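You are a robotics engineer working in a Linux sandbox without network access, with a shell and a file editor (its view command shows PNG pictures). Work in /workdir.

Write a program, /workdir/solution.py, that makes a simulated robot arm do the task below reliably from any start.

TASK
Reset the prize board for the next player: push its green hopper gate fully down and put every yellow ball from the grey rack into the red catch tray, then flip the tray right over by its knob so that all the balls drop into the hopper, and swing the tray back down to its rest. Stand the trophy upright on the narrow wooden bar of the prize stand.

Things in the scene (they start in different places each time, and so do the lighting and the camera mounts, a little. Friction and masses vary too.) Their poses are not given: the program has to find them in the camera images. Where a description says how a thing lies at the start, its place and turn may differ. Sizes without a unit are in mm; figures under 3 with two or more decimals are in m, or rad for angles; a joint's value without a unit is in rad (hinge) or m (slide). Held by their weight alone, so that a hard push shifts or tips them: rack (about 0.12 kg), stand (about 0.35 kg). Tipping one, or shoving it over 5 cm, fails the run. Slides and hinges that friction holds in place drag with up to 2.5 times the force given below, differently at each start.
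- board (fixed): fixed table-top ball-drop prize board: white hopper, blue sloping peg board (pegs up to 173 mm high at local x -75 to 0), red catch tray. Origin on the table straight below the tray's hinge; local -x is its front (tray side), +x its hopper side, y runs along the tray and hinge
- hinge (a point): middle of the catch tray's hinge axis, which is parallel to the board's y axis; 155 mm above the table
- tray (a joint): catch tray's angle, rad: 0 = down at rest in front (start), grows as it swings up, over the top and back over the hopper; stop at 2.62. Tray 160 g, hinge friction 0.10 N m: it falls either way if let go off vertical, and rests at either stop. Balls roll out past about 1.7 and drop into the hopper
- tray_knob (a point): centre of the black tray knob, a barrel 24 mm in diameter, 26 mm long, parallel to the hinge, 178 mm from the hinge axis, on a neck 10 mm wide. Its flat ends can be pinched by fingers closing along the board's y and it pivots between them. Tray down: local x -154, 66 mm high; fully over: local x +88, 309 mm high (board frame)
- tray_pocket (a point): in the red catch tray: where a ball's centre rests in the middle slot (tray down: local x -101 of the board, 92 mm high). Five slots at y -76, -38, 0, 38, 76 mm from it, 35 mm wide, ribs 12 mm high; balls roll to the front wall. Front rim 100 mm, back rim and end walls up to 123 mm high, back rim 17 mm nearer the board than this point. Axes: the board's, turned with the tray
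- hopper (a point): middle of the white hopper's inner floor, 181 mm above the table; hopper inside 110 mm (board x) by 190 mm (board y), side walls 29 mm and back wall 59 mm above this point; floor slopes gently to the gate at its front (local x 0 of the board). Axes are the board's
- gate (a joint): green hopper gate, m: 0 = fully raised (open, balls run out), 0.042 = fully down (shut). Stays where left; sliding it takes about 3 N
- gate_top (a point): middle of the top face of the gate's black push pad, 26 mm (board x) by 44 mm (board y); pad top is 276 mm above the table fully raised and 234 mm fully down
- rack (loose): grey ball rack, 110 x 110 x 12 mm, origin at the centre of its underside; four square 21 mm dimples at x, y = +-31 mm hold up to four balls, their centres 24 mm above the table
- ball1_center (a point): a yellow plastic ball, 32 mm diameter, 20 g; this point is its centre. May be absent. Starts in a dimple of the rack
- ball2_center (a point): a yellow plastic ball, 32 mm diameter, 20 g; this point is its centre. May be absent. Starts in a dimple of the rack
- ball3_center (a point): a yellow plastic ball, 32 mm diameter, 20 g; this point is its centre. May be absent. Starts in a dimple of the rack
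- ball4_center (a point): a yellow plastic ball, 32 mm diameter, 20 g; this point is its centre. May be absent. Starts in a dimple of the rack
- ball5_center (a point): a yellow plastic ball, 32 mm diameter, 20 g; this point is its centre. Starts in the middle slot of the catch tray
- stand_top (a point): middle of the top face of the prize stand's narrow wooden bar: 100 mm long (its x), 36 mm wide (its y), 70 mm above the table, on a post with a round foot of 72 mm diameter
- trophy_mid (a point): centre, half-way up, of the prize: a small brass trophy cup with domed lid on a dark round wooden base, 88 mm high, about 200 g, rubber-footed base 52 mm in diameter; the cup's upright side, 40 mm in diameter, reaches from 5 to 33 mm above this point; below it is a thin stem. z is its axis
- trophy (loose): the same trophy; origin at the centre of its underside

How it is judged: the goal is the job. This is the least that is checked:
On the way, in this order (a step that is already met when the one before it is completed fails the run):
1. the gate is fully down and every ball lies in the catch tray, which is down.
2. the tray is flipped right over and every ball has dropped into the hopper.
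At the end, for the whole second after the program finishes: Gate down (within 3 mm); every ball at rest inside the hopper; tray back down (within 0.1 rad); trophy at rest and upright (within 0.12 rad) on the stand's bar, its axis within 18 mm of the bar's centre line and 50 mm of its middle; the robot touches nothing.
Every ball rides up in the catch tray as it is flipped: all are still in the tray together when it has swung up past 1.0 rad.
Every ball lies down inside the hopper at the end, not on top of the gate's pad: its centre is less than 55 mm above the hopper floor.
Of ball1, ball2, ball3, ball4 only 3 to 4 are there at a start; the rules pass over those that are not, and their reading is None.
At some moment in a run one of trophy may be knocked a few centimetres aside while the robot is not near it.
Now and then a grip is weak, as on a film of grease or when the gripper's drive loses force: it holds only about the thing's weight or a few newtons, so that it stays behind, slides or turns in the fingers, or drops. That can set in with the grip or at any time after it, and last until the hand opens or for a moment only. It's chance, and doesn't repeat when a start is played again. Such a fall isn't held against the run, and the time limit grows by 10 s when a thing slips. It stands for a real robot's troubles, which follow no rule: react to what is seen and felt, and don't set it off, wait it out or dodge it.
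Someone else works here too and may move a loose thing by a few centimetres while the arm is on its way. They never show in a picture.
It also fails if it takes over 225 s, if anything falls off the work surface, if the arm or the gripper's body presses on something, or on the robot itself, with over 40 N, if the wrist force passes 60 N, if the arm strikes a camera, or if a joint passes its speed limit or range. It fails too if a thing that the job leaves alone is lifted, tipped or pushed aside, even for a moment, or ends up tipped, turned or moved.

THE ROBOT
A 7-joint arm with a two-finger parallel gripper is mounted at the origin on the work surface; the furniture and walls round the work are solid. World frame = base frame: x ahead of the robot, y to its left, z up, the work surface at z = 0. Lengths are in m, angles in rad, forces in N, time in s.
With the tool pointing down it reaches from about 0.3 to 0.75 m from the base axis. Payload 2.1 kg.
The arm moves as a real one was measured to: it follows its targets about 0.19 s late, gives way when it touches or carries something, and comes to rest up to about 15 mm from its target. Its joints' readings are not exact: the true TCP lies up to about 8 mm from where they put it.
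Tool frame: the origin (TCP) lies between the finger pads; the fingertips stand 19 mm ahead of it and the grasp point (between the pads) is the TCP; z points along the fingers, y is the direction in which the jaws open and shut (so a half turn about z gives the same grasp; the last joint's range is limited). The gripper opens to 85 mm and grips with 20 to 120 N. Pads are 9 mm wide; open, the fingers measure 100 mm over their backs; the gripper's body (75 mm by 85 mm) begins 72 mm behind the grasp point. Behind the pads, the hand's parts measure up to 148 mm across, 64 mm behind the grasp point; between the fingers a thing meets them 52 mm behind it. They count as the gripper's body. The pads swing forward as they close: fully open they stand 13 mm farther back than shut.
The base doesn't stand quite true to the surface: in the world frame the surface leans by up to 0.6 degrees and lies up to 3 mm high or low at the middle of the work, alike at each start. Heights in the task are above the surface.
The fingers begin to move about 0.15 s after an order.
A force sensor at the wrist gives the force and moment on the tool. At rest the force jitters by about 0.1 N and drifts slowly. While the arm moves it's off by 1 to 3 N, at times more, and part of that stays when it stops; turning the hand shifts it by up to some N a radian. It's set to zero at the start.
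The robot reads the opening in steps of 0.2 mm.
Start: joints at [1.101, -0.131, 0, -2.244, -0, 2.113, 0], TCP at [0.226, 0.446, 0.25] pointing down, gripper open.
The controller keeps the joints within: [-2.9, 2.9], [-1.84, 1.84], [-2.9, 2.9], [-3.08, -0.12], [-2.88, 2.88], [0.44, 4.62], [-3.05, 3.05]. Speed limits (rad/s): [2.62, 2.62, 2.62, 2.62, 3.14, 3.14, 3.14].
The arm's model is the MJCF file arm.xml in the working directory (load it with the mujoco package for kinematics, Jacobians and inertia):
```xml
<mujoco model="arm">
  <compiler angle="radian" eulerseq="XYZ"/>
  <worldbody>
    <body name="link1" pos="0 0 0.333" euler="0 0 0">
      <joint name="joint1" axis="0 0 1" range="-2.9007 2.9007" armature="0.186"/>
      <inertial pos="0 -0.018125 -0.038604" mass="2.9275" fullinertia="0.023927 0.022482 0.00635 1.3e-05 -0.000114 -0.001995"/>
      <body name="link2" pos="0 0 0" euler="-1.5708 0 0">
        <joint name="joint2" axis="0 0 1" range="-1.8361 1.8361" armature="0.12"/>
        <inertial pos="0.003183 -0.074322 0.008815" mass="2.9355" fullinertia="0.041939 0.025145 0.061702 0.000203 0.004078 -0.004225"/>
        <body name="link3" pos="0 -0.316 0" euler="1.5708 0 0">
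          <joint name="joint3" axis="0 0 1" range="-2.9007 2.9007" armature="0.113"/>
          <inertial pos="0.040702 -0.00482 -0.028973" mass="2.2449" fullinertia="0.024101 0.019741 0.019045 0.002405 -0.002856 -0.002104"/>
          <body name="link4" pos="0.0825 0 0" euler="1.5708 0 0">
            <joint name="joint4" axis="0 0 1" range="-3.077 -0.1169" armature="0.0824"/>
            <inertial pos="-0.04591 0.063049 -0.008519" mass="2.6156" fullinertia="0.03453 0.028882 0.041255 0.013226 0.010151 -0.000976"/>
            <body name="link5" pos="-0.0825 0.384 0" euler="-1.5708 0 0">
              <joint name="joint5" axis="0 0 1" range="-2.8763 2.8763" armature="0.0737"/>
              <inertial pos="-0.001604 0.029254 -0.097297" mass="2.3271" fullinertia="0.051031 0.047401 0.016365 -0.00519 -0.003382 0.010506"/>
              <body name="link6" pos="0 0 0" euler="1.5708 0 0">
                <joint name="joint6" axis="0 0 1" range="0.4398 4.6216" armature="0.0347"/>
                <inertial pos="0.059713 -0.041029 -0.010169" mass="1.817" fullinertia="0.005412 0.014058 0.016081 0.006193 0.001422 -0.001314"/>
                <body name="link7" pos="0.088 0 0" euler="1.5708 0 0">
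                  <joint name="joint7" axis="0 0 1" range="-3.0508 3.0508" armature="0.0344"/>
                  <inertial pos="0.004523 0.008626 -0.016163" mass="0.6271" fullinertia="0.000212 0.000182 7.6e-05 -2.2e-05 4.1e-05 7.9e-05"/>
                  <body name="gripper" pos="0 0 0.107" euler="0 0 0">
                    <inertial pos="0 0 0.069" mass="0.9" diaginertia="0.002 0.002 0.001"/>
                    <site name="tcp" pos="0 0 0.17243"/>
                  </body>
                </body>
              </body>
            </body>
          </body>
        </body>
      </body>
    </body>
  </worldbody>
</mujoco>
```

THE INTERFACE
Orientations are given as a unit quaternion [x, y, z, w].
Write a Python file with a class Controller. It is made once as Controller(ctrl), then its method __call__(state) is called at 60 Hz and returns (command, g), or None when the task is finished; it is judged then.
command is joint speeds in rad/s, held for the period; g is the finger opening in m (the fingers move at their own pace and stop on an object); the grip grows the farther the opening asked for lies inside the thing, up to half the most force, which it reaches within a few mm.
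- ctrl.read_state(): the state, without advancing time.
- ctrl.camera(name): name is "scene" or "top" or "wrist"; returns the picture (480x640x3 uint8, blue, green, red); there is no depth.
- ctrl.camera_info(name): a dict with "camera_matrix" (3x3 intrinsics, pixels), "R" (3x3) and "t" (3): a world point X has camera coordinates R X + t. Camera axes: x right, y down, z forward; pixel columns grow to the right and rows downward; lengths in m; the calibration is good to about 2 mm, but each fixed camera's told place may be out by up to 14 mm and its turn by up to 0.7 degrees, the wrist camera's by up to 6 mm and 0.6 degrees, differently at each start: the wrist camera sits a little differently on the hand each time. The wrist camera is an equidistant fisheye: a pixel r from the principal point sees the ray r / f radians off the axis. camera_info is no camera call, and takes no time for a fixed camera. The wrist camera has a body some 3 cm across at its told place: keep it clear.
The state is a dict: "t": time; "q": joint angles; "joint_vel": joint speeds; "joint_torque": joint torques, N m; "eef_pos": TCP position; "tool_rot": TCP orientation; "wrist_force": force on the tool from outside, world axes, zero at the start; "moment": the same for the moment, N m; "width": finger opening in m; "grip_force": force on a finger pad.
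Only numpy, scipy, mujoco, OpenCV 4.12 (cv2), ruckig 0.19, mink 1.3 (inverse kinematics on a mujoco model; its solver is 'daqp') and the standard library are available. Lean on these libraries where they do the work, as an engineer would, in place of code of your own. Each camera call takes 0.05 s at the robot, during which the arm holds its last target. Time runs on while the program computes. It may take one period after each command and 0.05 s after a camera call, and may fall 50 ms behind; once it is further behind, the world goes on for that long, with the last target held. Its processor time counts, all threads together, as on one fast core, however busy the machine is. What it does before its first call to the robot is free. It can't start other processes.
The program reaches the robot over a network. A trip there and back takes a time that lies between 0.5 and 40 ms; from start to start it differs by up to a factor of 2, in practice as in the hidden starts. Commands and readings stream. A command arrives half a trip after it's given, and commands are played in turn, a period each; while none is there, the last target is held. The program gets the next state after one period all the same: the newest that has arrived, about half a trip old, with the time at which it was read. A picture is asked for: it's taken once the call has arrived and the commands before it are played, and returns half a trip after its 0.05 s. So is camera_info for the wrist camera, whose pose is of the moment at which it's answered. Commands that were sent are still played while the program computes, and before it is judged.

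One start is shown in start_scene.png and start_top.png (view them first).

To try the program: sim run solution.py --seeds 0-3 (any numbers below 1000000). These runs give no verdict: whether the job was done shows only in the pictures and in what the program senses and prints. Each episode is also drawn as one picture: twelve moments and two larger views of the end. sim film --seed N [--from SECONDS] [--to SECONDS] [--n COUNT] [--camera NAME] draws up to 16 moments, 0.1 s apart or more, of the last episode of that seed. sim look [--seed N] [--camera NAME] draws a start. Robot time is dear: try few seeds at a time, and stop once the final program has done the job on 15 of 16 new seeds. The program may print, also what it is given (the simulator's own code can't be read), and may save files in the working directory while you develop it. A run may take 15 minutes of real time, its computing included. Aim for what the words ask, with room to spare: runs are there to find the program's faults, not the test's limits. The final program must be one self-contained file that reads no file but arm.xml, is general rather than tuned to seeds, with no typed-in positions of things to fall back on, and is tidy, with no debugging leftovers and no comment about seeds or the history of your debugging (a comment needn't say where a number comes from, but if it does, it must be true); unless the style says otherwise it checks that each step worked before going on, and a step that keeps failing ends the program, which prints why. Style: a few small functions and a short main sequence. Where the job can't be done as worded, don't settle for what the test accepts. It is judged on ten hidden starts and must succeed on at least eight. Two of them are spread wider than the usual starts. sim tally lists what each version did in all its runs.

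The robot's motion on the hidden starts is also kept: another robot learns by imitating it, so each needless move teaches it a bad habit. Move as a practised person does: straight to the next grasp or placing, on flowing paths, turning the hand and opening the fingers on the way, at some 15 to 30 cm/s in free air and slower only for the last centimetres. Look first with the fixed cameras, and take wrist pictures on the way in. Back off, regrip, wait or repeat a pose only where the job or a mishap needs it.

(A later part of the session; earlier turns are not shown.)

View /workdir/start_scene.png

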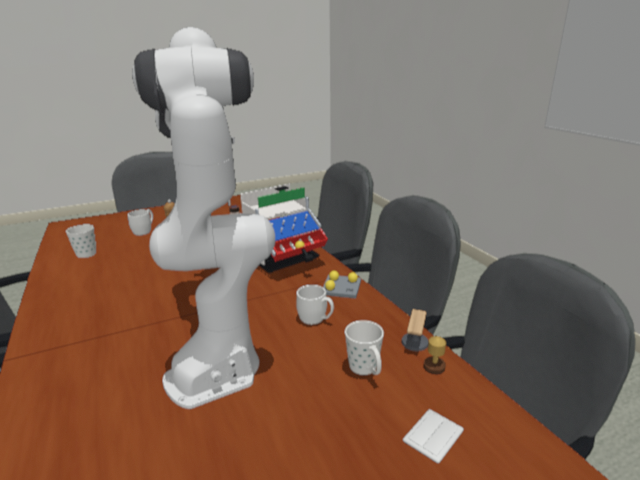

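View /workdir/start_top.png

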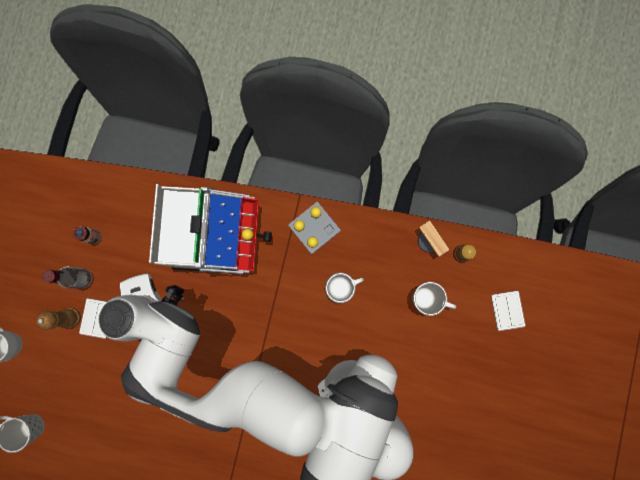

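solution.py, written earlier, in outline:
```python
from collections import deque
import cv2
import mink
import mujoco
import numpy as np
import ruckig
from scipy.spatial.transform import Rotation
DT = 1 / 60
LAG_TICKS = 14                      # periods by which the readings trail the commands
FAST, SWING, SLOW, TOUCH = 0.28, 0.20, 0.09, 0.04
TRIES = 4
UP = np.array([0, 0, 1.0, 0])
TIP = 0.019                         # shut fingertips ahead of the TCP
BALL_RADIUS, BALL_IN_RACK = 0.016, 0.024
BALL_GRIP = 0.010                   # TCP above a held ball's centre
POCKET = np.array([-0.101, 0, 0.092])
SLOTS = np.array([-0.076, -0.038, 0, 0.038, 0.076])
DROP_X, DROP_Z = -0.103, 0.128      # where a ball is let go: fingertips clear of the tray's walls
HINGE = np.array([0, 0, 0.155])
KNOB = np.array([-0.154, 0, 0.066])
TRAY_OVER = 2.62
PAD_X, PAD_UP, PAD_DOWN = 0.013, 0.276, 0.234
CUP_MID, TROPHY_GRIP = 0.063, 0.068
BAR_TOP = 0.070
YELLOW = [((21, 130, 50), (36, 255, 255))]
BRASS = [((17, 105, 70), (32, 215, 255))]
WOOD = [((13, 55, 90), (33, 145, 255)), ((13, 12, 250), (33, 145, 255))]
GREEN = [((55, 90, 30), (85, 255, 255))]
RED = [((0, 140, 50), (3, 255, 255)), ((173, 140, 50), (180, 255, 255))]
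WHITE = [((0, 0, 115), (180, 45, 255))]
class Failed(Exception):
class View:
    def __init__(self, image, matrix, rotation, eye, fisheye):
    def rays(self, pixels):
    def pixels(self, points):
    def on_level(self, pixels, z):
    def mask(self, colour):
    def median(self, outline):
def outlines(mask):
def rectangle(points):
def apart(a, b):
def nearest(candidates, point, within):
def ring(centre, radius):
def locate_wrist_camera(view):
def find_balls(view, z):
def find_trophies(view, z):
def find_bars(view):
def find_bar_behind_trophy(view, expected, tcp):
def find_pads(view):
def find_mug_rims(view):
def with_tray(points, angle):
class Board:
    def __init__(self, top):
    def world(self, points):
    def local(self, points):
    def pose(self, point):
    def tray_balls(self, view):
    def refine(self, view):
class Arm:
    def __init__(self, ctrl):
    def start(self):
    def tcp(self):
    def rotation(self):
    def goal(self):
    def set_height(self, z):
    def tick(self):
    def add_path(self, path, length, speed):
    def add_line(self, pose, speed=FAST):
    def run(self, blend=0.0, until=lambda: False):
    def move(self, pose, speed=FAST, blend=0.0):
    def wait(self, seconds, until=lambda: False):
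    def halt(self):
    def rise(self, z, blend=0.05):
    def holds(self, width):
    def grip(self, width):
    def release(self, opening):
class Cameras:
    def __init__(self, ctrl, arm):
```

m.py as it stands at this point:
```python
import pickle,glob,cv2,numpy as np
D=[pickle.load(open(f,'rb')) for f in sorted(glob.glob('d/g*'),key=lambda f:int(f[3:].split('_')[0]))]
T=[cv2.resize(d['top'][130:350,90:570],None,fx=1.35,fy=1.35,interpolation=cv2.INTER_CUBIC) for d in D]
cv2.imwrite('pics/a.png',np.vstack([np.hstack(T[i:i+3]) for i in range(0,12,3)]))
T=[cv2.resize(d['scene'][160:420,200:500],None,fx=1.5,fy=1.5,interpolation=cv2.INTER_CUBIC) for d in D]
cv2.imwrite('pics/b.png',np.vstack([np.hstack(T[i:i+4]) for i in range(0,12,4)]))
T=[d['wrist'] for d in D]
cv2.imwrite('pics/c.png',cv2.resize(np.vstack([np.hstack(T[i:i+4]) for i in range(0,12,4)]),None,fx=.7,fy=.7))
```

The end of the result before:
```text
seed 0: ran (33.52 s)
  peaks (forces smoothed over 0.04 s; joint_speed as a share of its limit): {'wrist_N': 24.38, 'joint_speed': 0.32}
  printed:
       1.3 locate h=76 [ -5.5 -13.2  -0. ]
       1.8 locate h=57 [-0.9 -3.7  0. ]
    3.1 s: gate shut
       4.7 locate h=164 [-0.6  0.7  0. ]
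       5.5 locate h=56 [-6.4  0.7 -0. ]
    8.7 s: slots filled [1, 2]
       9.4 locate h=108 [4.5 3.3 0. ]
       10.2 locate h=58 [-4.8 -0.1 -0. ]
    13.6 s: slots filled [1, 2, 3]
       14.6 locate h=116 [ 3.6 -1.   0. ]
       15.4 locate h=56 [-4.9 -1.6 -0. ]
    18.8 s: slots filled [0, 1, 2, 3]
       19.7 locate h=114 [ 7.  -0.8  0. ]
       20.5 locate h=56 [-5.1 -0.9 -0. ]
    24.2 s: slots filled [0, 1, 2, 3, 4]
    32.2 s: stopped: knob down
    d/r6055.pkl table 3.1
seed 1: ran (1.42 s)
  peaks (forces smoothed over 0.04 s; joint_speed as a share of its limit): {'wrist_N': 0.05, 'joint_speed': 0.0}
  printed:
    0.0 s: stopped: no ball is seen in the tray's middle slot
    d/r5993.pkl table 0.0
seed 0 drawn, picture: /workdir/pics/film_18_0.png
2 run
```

View /workdir/pics/film_18_0.png

```bash
cd /workdir; cat > show.py <<'E'
import pickle,sys,cv2,numpy as np
np.set_printoptions(precision=1,suppress=True,linewidth=220)
L,P=pickle.load(open('d/r%s.pkl'%sys.argv[1],'rb'))
if sys.argv[2]=='log':
    a,b=map(float,sys.argv[3:5]);n=int(sys.argv[5]) if len(sys.argv)>5 else 6
    for l in L[::n]:
        if a<=l['t']<=b:print('%.2f'%l['t'],l['pose'][:3]*1e3,(l['eef_pos']-[0,0,l['table']]-l['pose'][:3])*1e3,'trim',l['trim']*1e3,'F',l['wrist_force'],'w %.1f g %.0f'%(l['width']*1e3,l['grip_force']))
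else:
    a,b=map(float,sys.argv[3:5]);T=[]
    for p in P:
        t=L[min(p['k'],len(L)-1)]['t']
        if a<=t<=b:
            im=p['im'].copy();cv2.putText(im,'%.1f %s'%(t,p['who']),(5,20),0,.7,(0,255,0),2);T.append(im)
    n=3 if len(T)<10 else 4;T+=[T[0]*0]*(-len(T)%n)
    o=np.vstack([np.hstack(T[i:i+n]) for i in range(0,len(T),n)]);s=min(1,1700/o.shape[1]);cv2.imwrite('pics/a.png',cv2.resize(o,None,fx=s,fy=s,interpolation=cv2.INTER_AREA))
E
python show.py 6055 log 0 9 8; python show.py 6055 log 24 33 8;python show.py 6055 pics 0 40
python - <<'E'
from solution import *
import pickle
L,P=pickle.load(open('d/r5993.pkl','rb'));v=View(P[1]['im'],*P[1]['a'])
for o in outlines(v.mask(YELLOW)):print(cv2.minEnclosingCircle(o),v.median(o))
for o in outlines(cv2.morphologyEx(v.mask(RED), cv2.MORPH_CLOSE, np.ones((7, 7), np.uint8))):print(cv2.minEnclosingCircle(o))
E
```

View /workdir/pics/a.png

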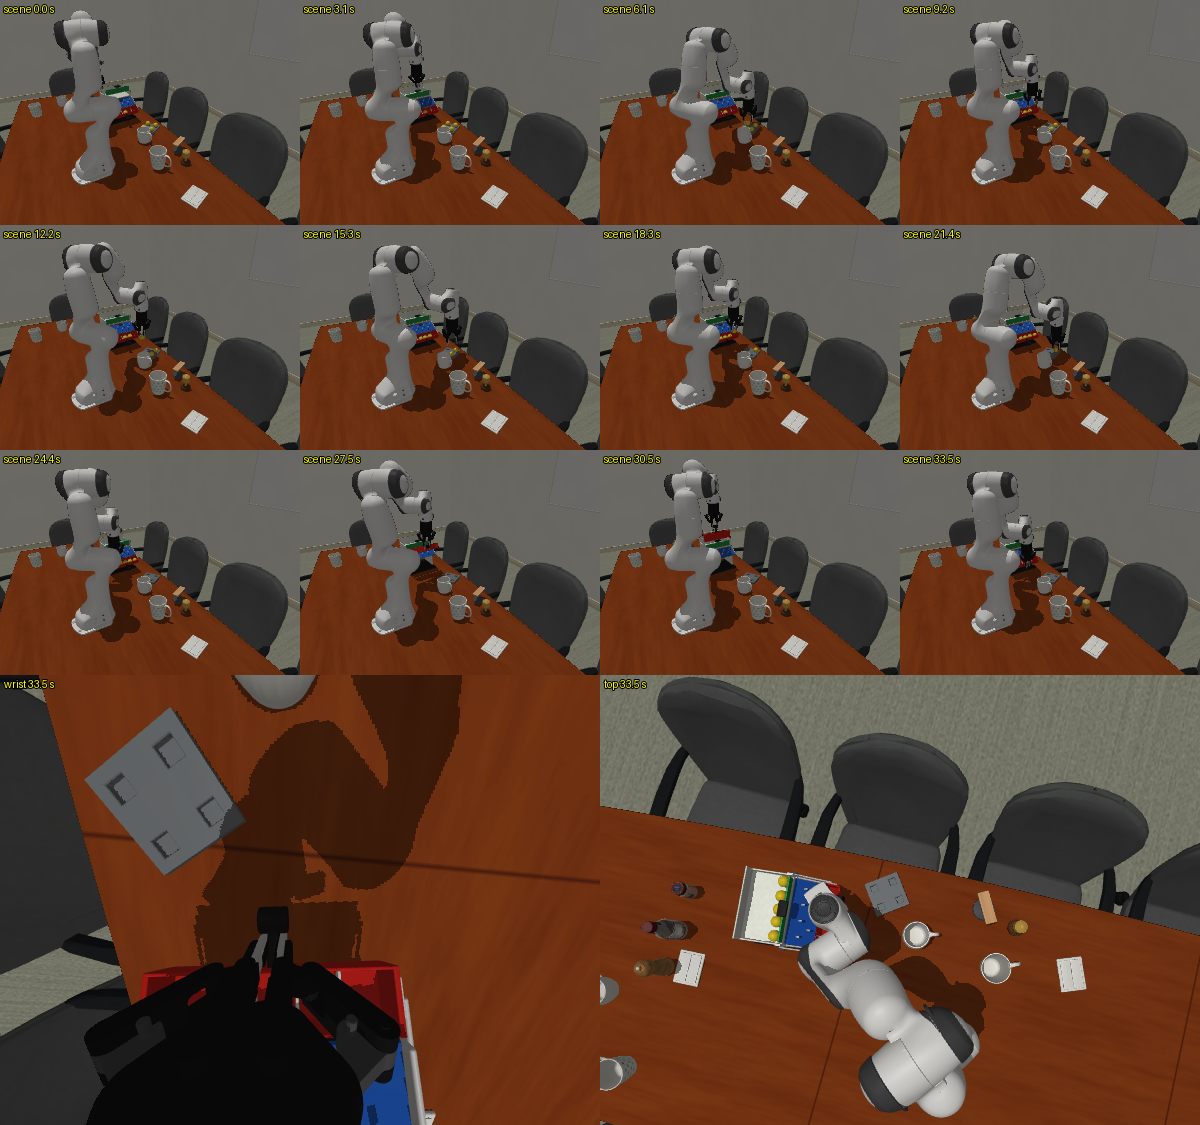

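```text
0.00 [226.2 445.6 249.9] [ 0.  0. -0.] trim [0. 0. 0.] F [0. 0. 0.] w 85.3 g 0
0.24 [226.2 445.6 253.3] [ 0.   0.  -3.3] trim [-0. -0.  0.] F [ 0. -0. -0.] w 85.3 g 0
0.38 [226.2 445.6 270.1] [  0.    0.  -20.1] trim [-0. -0.  0.] F [-0.1 -0.   0. ] w 69.5 g 0
0.51 [226.2 445.6 301.1] [  0.5   0.9 -47.6] trim [-0.1 -0.2  0.1] F [-0.3  0.3 -1.8] w 49.4 g 0
0.64 [228.5 445.1 335.7] [ -1.4   2.3 -63.8] trim [-0.4 -0.7  0.2] F [-0.3  1.4 -1.3] w 29.6 g 0
0.78 [243.2 442.  360.3] [-15.5   6.2 -54.5] trim [-0.9 -1.7  0.2] F [-1.7  0.6  0.8] w 9.5 g 0
0.91 [272.8 435.7 369.4] [-40.   10.6 -28. ] trim [-1.2 -2.5  0.2] F [-1.5 -0.2  0.1] w 0.0 g 0
1.04 [309.1 428.  370. ] [-57.3  11.3  -5.5] trim [-1.2 -2.5  0.2] F [-1.1  1.2  2. ] w 0.0 g 0
1.18 [345.3 420.3 370. ] [-61.2   7.5   1.9] trim [-1.2 -2.2 -0.2] F [-0.7 -1.   0.8] w 0.0 g 0
1.37 [374.9 413.9 369.9] [-37.3  -1.   -0.9] trim [-1.2 -1.4 -0.6] F [ 0.2  1.9 -0.6] w 0.0 g 0
1.50 [387.7 406.3 364.4] [-23.2   1.4   0.3] trim [-1.3 -0.3  0.8] F [ 0.4  0.7 -0.3] w 0.0 g 0
1.63 [387.  398.6 350.6] [-6.3  6.7 10.7] trim [-1.4  0.7  3.3] F [0.3 0.3 1.3] w 0.0 g 0
1.77 [386.4 397.2 334.3] [ 0.1  3.4 20.9] trim [-1.1  1.1  3.9] F [-0.2  0.8 -0.3] w 0.0 g 0
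1.95 [386.2 396.4 322.2] [-0.5  1.3 19.9] trim [-0.7  1.3  4. ] F [ 0.3  0.1 -0.4] w 0.0 g 0
2.08 [385.5 393.7 310.4] [-0.3  3.6 21.5] trim [-0.3  1.2  4.1] F [-0.8 -0.1  0.2] w 0.0 g 0
2.22 [385.5 393.6 298.7] [-0.8  2.9 22.3] trim [-0.1  1.2  4. ] F [-1.5 -0.3  0.3] w 0.0 g 0
2.35 [385.5 393.6 286.7] [-1.2  1.8 22.7] trim [-0.1  1.2  4. ] F [-0.6 -0.  -0.1] w 0.0 g 0
2.48 [385.5 393.6 274.7] [-1.3  1.2 22.8] trim [-0.1  1.2  4. ] F [-1.1 -0.2 -0.1] w 0.0 g 0
2.62 [385.5 393.6 262.8] [-1.4  1.2 23.7] trim [-0.1  1.2  4. ] F [-1.3 -0.6  3. ] w -0.0 g 2
2.75 [385.5 393.6 253. ] [-1.4  1.1 25.4] trim [-0.1  1.2  4. ] F [-1.3  0.3  3.1] w -0.0 g 2
2.88 [385.5 393.6 247. ] [-1.4  1.1 22.5] trim [-0.1  1.2  4. ] F [-1.4 -0.5  3.7] w -0.0 g 2
3.02 [385.5 393.6 241.6] [-1.4  1.2 19.6] trim [-0.1  1.2  4. ] F [-1.9 -0.9  4.1] w -0.0 g 2
3.15 [385.5 393.6 234.5] [-1.2  1.4 18.7] trim [-0.1  1.2  4. ] F [-3.8 -3.1  5.7] w -0.0 g 2
3.28 [385.5 393.6 239.1] [-1.2  1.4 14.1] trim [-0.1  1.2  4. ] F [-3.2 -2.1  9.2] w -0.0 g 5
3.42 [385.5 393.6 255.1] [-1.2  1.4 -1.8] trim [-0.1  1.2  4. ] F [-2.5 -1.5  6.5] w -0.0 g 3
3.55 [385.5 393.3 271.9] [ -1.1   1.8 -18. ] trim [-0.1  1.2  4. ] F [-0.6 -0.5 -0.6] w -0.0 g 0
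3.68 [385.3 386.4 275.1] [  0.6  10.1 -15.9] trim [-0.1  1.2  4. ] F [-0.6  0.2 -0.4] w 0.0 g 0
3.82 [384.9 365.7 267.4] [ 2.2 29.7  1. ] trim [-0.1  1.2  4. ] F [-0.4  0.5  0.1] w 0.0 g 0
3.95 [384.4 337.7 256.7] [ 5.2 47.9 14.5] trim [-0.8  1.2  4.3] F [-0.7  1.8  0.5] w 0.0 g 0
4.08 [387.3 310.  244.8] [ 3.2 51.3 19. ] trim [-2.9  1.1  4.4] F [-0.3 -0.6  0.5] w 3.5 g 0
4.22 [397.4 284.7 230.8] [-5.4 47.3 21.5] trim [-5.5  1.1  4.5] F [-0.4 -0.9  1. ] w 23.4 g 0
4.35 [413.2 258.  214. ] [-17.8  45.2  25.5] trim [-6.7  1.1  4.5] F [-0.9 -0.7 -0.6] w 43.4 g 0
4.48 [430.1 230.3 196.4] [-26.1  45.5  28.8] trim [-6.9  1.1  4.6] F [-1.3  0.9 -0.6] w 51.9 g 0
4.62 [447.  202.5 178.8] [-30.2  44.2  30.8] trim [-6.9  1.2  4.6] F [-0.7 -0.4 -0.1] w 51.9 g 0
4.81 [462.3 177.2 162.5] [-24.4  27.2  24.4] trim [-6.9  1.2  4.6] F [-0.6 -1.7 -0.5] w 51.9 g 0
4.94 [471.2 162.4 146.8] [-21.9  20.2  26.5] trim [-6.9  1.4  4.7] F [ 0.4 -0.2  0.8] w 51.9 g 0
5.08 [473.8 158.1 124.7] [-15.3  10.1  36.6] trim [-6.7  1.5  4.6] F [-0.3 -1.  -0.7] w 51.9 g 0
5.21 [473.9 158.  100.9] [-9.5  1.4 43.8] trim [-5.7  1.6  4.6] F [ 0.  -1.6  0. ] w 51.9 g 0
5.34 [473.9 158.   83.2] [-8.1 -0.5 39. ] trim [-2.8  1.8  4.6] F [-0.6 -0.   0.4] w 51.9 g 0
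5.47 [473.9 158.   70. ] [-7.6 -0.1 29.6] trim [0.4 1.9 4.5] F [-1.1  0.  -0.2] w 51.9 g 0
5.66 [473.4 158.   58.3] [-5.5  0.3 18.2] trim [3.  1.8 4.5] F [-0.1  0.4 -0.3] w 51.9 g 0
5.79 [468.9 158.5  46.5] [-0.5 -0.1 19.9] trim [5.4 1.7 4.6] F [-0.4 -0.7  0.5] w 51.9 g 0
5.92 [467.5 158.7  36.2] [ 1.7 -0.1 21.9] trim [6.9 1.5 4.5] F [-0.1  0.1  1.2] w 51.9 g 0
6.06 [467.5 158.7  34. ] [ 1.9 -0.  14.5] trim [6.9 1.4 4.4] F [-0.2  0.2  0. ] w 51.9 g 0
6.19 [467.5 158.7  34. ] [ 1.2 -0.3  6.4] trim [6.5 1.4 4. ] F [-0.8 -0.3 -0.5] w 51.9 g 0
6.33 [467.5 158.7  34. ] [ 0.8 -0.5  3.2] trim [6.5 1.4 4. ] F [-0.8 -0.2  0.1] w 51.9 g 0
6.46 [467.5 158.7  34. ] [ 1.  -0.4  3.2] trim [6.5 1.4 4. ] F [-1.   0.1  0.1] w 33.6 g 0
6.59 [467.5 158.7  34. ] [ 1.3 -0.2  3.3] trim [6.4 1.4 3.7] F [-1.4  0.1  0.9] w 27.9 g 59
6.72 [467.5 158.7  38.5] [ 1.3 -0.2 -1.2] trim [5.9 1.5 2.4] F [-1.1 -0.1  1.2] w 27.9 g 59
6.86 [467.5 158.7  57.1] [  1.4  -0.2 -19.7] trim [5.3 1.6 1.1] F [-1.5 -0.2  0.5] w 27.9 g 59
6.99 [467.5 158.7  89.1] [  4.    0.7 -48. ] trim [4.3 1.5 0.9] F [-0.4 -0.  -1. ] w 27.9 g 59
7.12 [467.4 158.9 122.8] [  7.    1.5 -64.9] trim [2.  1.  0.9] F [-1.2  0.4 -0.7] w 27.9 g 59
7.26 [464.8 165.8 145.3] [ 12.   -4.2 -55.5] trim [-1.3  0.   1. ] F [-0.5  1.  -1. ] w 27.9 g 59
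7.39 [457.  186.7 152.7] [ 18.6 -23.1 -28.2] trim [-4.9 -1.2  1. ] F [-0.5  0.1  2.8] w 27.9 g 59
7.53 [445.  219.1 153. ] [ 23.9 -45.6  -5.2] trim [-6.3 -1.4  1.1] F [ 0.  -0.9  1.1] w 27.9 g 59
7.66 [432.4 252.8 153. ] [ 23.9 -53.6   2.1] trim [-6.5 -1.5  0.7] F [-1.1 -1.4  0.5] w 27.9 g 59
7.79 [423.3 277.2 152. ] [ 15.4 -42.7   2.2] trim [-6.5 -1.5 -0. ] F [-0.5  1.2  0.3] w 27.9 g 59
7.92 [419.6 287.3 144.4] [  0.6 -22.3   7.7] trim [-6.2 -1.5 -0.1] F [-1.7  3.   1.4] w 27.9 g 59
8.06 [419.3 288.2 138.3] [-11.2  -7.1   9.7] trim [-4.9 -1.6  0.5] F [-1.5  1.6 -0.5] w 27.9 g 59
8.19 [419.3 288.2 138. ] [-13.5  -4.1   3.9] trim [-0.5 -1.   0.6] F [-1.1  0.8 -0. ] w 27.9 g 59
8.32 [419.3 288.2 138. ] [-10.7  -5.1  -0.1] trim [4.4 0.9 0.5] F [-0.9 -1.  -0.1] w 27.9 g 59
8.46 [419.3 288.2 138. ] [-5.6 -4.  -0.5] trim [7.6 2.7 0.7] F [-1.   0.1  0. ] w 29.2 g 32
8.59 [419.3 288.2 138. ] [-0.6 -1.5  0.2] trim [8.7 3.8 0.8] F [-0.6 -0.  -0.3] w 43.9 g 0
8.78 [419.3 288.1 138.1] [3.1 1.1 0.2] trim [8.1 3.8 0.7] F [ 0.2 -0.  -0.1] w 43.9 g 0
8.91 [418.9 282.1 142.6] [ 3.9  7.4 -4.8] trim [6.7 3.3 0.7] F [-0.8 -0.1  0.1] w 45.4 g 0
24.01 [295.8 305.3 138. ] [-3.8 -3.5  4.3] trim [1.6 1.2 0.4] F [-1.1  0.1  0.3] w 36.2 g 0
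24.14 [295.8 305.3 138. ] [-3.  -2.8  2.2] trim [ 3.   2.5 -0.9] F [-0.7  0.2  0.3] w 43.9 g 0
24.32 [296.5 304.7 138.8] [-3.1 -1.6 -1.6] trim [ 4.   3.4 -1. ] F [-0.7 -0.   0.6] w 43.9 g 0
24.46 [304.9 298.  144.6] [-10.8   5.5  -8.2] trim [ 4.8  4.2 -0.4] F [-1.2 -0.2 -0.1] w 47.9 g 0
24.59 [323.9 282.7 147.4] [-25.   20.8  -8.5] trim [ 4.9  4.6 -0.1] F [-1.3  0.9  1. ] w 47.9 g 0
24.73 [345.6 265.3 145.6] [-32.4  31.6  -2.4] trim [4.8 4.6 0.2] F [-3.2  1.3  0.3] w 47.9 g 0
24.86 [359.8 254.  142.1] [-25.1  26.5   3.7] trim [4.8 4.5 0.9] F [0.2 0.7 0. ] w 47.9 g 0
24.99 [363.2 251.2 128.5] [-8.9 11.1 16.6] trim [4.7 4.5 1. ] F [-0.6 -1.7  0.3] w 47.9 g 0
25.12 [363.2 251.2 110.1] [-0.4  0.6 28.7] trim [4.5 4.5 1.1] F [-0.5 -1.1  0.5] w 47.9 g 0
25.26 [363.2 251.2  94.4] [ 1.7  0.3 31.3] trim [4.1 4.6 1.1] F [-0.3 -0.9  0.8] w 47.9 g 0
25.39 [363.2 251.2  81.8] [ 2.6  1.5 26.8] trim [3.1 4.2 1. ] F [-1.1  0.2 -0. ] w 47.9 g 0
25.52 [363.2 251.2  71.3] [ 2.3  1.5 20.7] trim [2.1 3.6 1. ] F [ 0.1 -0.5 -0.9] w 47.9 g 0
25.66 [363.2 251.2  69. ] [1.7 1.1 9.8] trim [1.4 3.1 1. ] F [-1.1  0.7 -0.6] w 47.9 g 0
25.79 [363.2 251.2  69. ] [1.  0.6 1.9] trim [1.  2.8 0.9] F [-0.8  0.2 -0.7] w 47.9 g 0
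25.93 [363.2 251.2  69. ] [1.  0.6 0. ] trim [1.  2.8 0.9] F [-0.6  0.   0.1] w 47.9 g 0
26.06 [363.2 251.2  69. ] [1.2 0.8 0.1] trim [1.  2.8 0.9] F [-0.8 -0.   0.5] w 29.6 g 0
26.19 [363.2 251.2  69. ] [0.2 0.9 0.6] trim [1.  2.8 0.9] F [-1.5  0.1 -0.6] w 23.9 g 60
26.32 [362.9 249.   73. ] [ 0.5  3.1 -3.3] trim [1.  2.8 0.9] F [-1.5 -0.2 -0.6] w 23.9 g 60
26.46 [361.7 241.2  89.5] [  1.7  11.  -19.8] trim [1.  2.8 0.9] F [-1.1  0.1 -1.4] w 23.9 g 60
26.59 [360.5 233.  114.3] [  3.   18.2 -42.9] trim [1.  2.8 0.9] F [-1.8  1.  -4.9] w 23.9 g 59
26.73 [359.8 228.5 140.4] [  3.   17.1 -58.2] trim [1.  2.8 0.9] F [-2.6  0.4 -8.4] w 23.9 g 60
26.86 [359.7 227.8 166.9] [  2.    9.7 -64.8] trim [1.  2.8 0.9] F [-3.6 -1.1 -8.9] w 23.9 g 61
26.99 [360.2 231.1 193.2] [  0.5   0.1 -65.3] trim [1.  2.8 0.9] F [-1.7 -3.3 -8.2] w 23.9 g 62
27.12 [361.3 238.2 218.7] [ -1.   -9.3 -62.3] trim [1.  2.8 0.9] F [-0.4 -2.5 -7.7] w 23.9 g 62
27.26 [362.9 248.9 242.9] [ -2.3 -17.4 -58. ] trim [1.  2.8 0.9] F [-1.1 -0.8 -8. ] w 23.9 g 62
27.39 [365.1 263.1 265.2] [ -3.6 -24.5 -54.1] trim [1.  2.8 0.9] F [-1.9 -1.3 -8. ] w 23.9 g 63
27.52 [367.7 280.4 285.1] [ -4.8 -31.1 -50.3] trim [1.  2.8 0.9] F [-0.4 -1.8 -6.4] w 23.9 g 63
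27.66 [370.8 300.5 302.2] [ -6.  -36.5 -45.1] trim [1.  2.8 0.9] F [ 0.6  0.1 -8. ] w 23.9 g 64
27.79 [374.2 322.8 316.1] [ -6.9 -40.7 -39.1] trim [1.  2.8 0.9] F [ 1.5 -0.2 -8.1] w 23.9 g 64
27.93 [377.8 346.9 326.4] [ -7.9 -45.6 -34.1] trim [1.  2.8 0.9] F [ 1.  -3.5 -8.1] w 23.9 g 65
28.06 [381.7 372.3 333.1] [ -8.9 -50.4 -28.6] trim [1.  2.8 0.9] F [ 0.8 -4.  -6.2] w 23.9 g 66
28.19 [385.7 398.4 335.8] [ -9.7 -54.  -22. ] trim [1.  2.8 0.9] F [-0.4 -4.6 -6.1] w 23.9 g 67
28.32 [389.7 424.5 334.6] [-10.3 -56.4 -14.7] trim [1.  2.8 0.9] F [-0.7 -4.3 -4.8] w 23.9 g 68
28.46 [393.6 450.3 329.4] [-10.7 -57.4  -6.9] trim [1.  2.8 0.9] F [-2.3 -6.1 -3.9] w 23.9 g 69
28.59 [397.3 474.6 320.7] [-10.8 -56.5   1.1] trim [1.  2.8 0.9] F [-1.5 -5.8 -3.5] w 23.9 g 70
28.73 [399.8 490.7 312.4] [ -9.6 -47.6   4.9] trim [1.  2.8 0.9] F [-2.  -4.5 -0.5] w 23.9 g 70
28.86 [400.3 494.6 310.1] [ -6.9 -29.1   0.1] trim [1.  2.8 0.9] F [-2.  -4.1  0.7] w 23.9 g 70
28.99 [400.3 494.6 310.1] [ -4.6 -14.   -6.6] trim [1.  2.8 0.9] F [-1.9 -2.2 -0.3] w 23.9 g 71
29.12 [400.3 494.6 310.1] [-3.8 -8.7 -9.3] trim [1.  2.8 0.9] F [-2.9 -3.1 -0.9] w 23.9 g 71
29.26 [400.3 494.6 310.1] [-3.8 -8.6 -9.4] trim [1.  2.8 0.9] F [-3.5 -2.7 -2.4] w 23.9 g 71
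29.39 [400.3 494.6 310.1] [-3.8 -8.6 -9.4] trim [1.  2.8 0.9] F [-3.1 -2.4 -4.5] w 23.9 g 71
29.52 [400.3 494.6 310.1] [-3.7 -8.4 -9.5] trim [1.  2.8 0.9] F [-3.2 -2.4 -3.3] w 23.9 g 71
29.72 [400.3 494.4 310.2] [-3.7 -8.  -9.7] trim [1.  2.8 0.9] F [-3.4 -2.7 -3.1] w 23.9 g 71
29.85 [399.3 488.  314. ] [ -2.7  -1.6 -13.5] trim [1.  2.8 0.9] F [-3.1 -2.4 -3.3] w 23.9 g 71
29.98 [396.4 468.8 323.1] [  0.2  17.5 -22.5] trim [1.  2.8 0.9] F [-2.8 -1.6 -4.7] w 23.9 g 71
30.12 [392.6 443.9 331.1] [  3.9  39.9 -29.2] trim [1.  2.8 0.9] F [-4.9  0.8 -5.5] w 23.9 g 70
30.25 [388.7 418.  335.3] [  6.3  54.2 -27.7] trim [1.  2.8 0.9] F [-6.   2.9 -8.1] w 23.9 g 69
30.38 [384.7 391.8 335.5] [  7.4  60.2 -20.5] trim [1.  2.8 0.9] F [-5.   4.3 -8.2] w 23.9 g 66
30.52 [380.7 365.9 331.8] [  7.5  60.6 -10.9] trim [1.  2.8 0.9] F [-5.2  4.  -6.5] w 23.9 g 63
30.65 [376.9 340.7 324.2] [ 7.5 58.7 -1.2] trim [1.  2.8 0.9] F [-5.8  4.6 -5.8] w 23.9 g 60
30.78 [373.3 317.  312.9] [ 7.4 57.1  8.2] trim [1.  2.8 0.9] F [-5.5  6.6 -3.4] w 23.7 g 59
30.92 [370.  295.2 298.2] [ 7.3 54.6 17.4] trim [1.  2.8 0.9] F [-4.6  4.5 -1.1] w 23.7 g 59
31.05 [367.  275.8 280.4] [ 6.9 50.2 26. ] trim [1.  2.8 0.9] F [-4.8  4.6  0.9] w 23.5 g 59
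31.18 [364.5 259.3 259.8] [ 6.2 44.2 33.4] trim [1.  2.8 0.9] F [-4.8  3.   3.2] w 23.5 g 59
31.32 [362.4 245.9 237. ] [ 5.3 36.7 39. ] trim [1.  2.8 0.9] F [-3.5  1.5  3.5] w 23.2 g 59
31.45 [360.9 236.  212.4] [ 4.3 28.5 42.4] trim [1.  2.8 0.9] F [-4.5  0.2  5. ] w 23.0 g 59
31.58 [360.  229.9 186.7] [ 3.4 20.5 44. ] trim [1.  2.8 0.9] F [-2.9  1.1  2.4] w 22.7 g 59
31.72 [359.6 227.6 160.3] [ 2.5 13.7 46. ] trim [1.  2.8 0.9] F [-1.   2.2  2.1] w 22.4 g 58
31.85 [359.9 229.2 133.8] [ 1.9  7.5 48. ] trim [1.  2.8 0.9] F [-0.8  0.8  3. ] w 21.4 g 63
31.98 [360.7 234.7 107.9] [ 1.1  1.1 48.8] trim [1.  2.8 0.9] F [-1.1  3.2  2.6] w 20.9 g 59
32.12 [362.1 243.5  84.2] [ 0.3 -4.5 48. ] trim [1.  2.8 0.9] F [-1.7  3.6  3.4] w 20.4 g 59
((352.97369384765625, 233.76315307617188), 5.1763482093811035) [ 24.5 189.5 220. ]
((285.5, 230.5), 5.147915363311768) [ 25. 194. 229.]
((353.5, 212.5), 5.147915363311768) [ 25. 190. 217.]
((332.5, 211.6666717529297), 5.069066524505615) [ 25. 189. 222.]
((41.5, 268.0), 5.2202534675598145)
((291.5, 246.7432403564453), 19.067323684692383)
((284.5, 210.0), 17.241039276123047)
```

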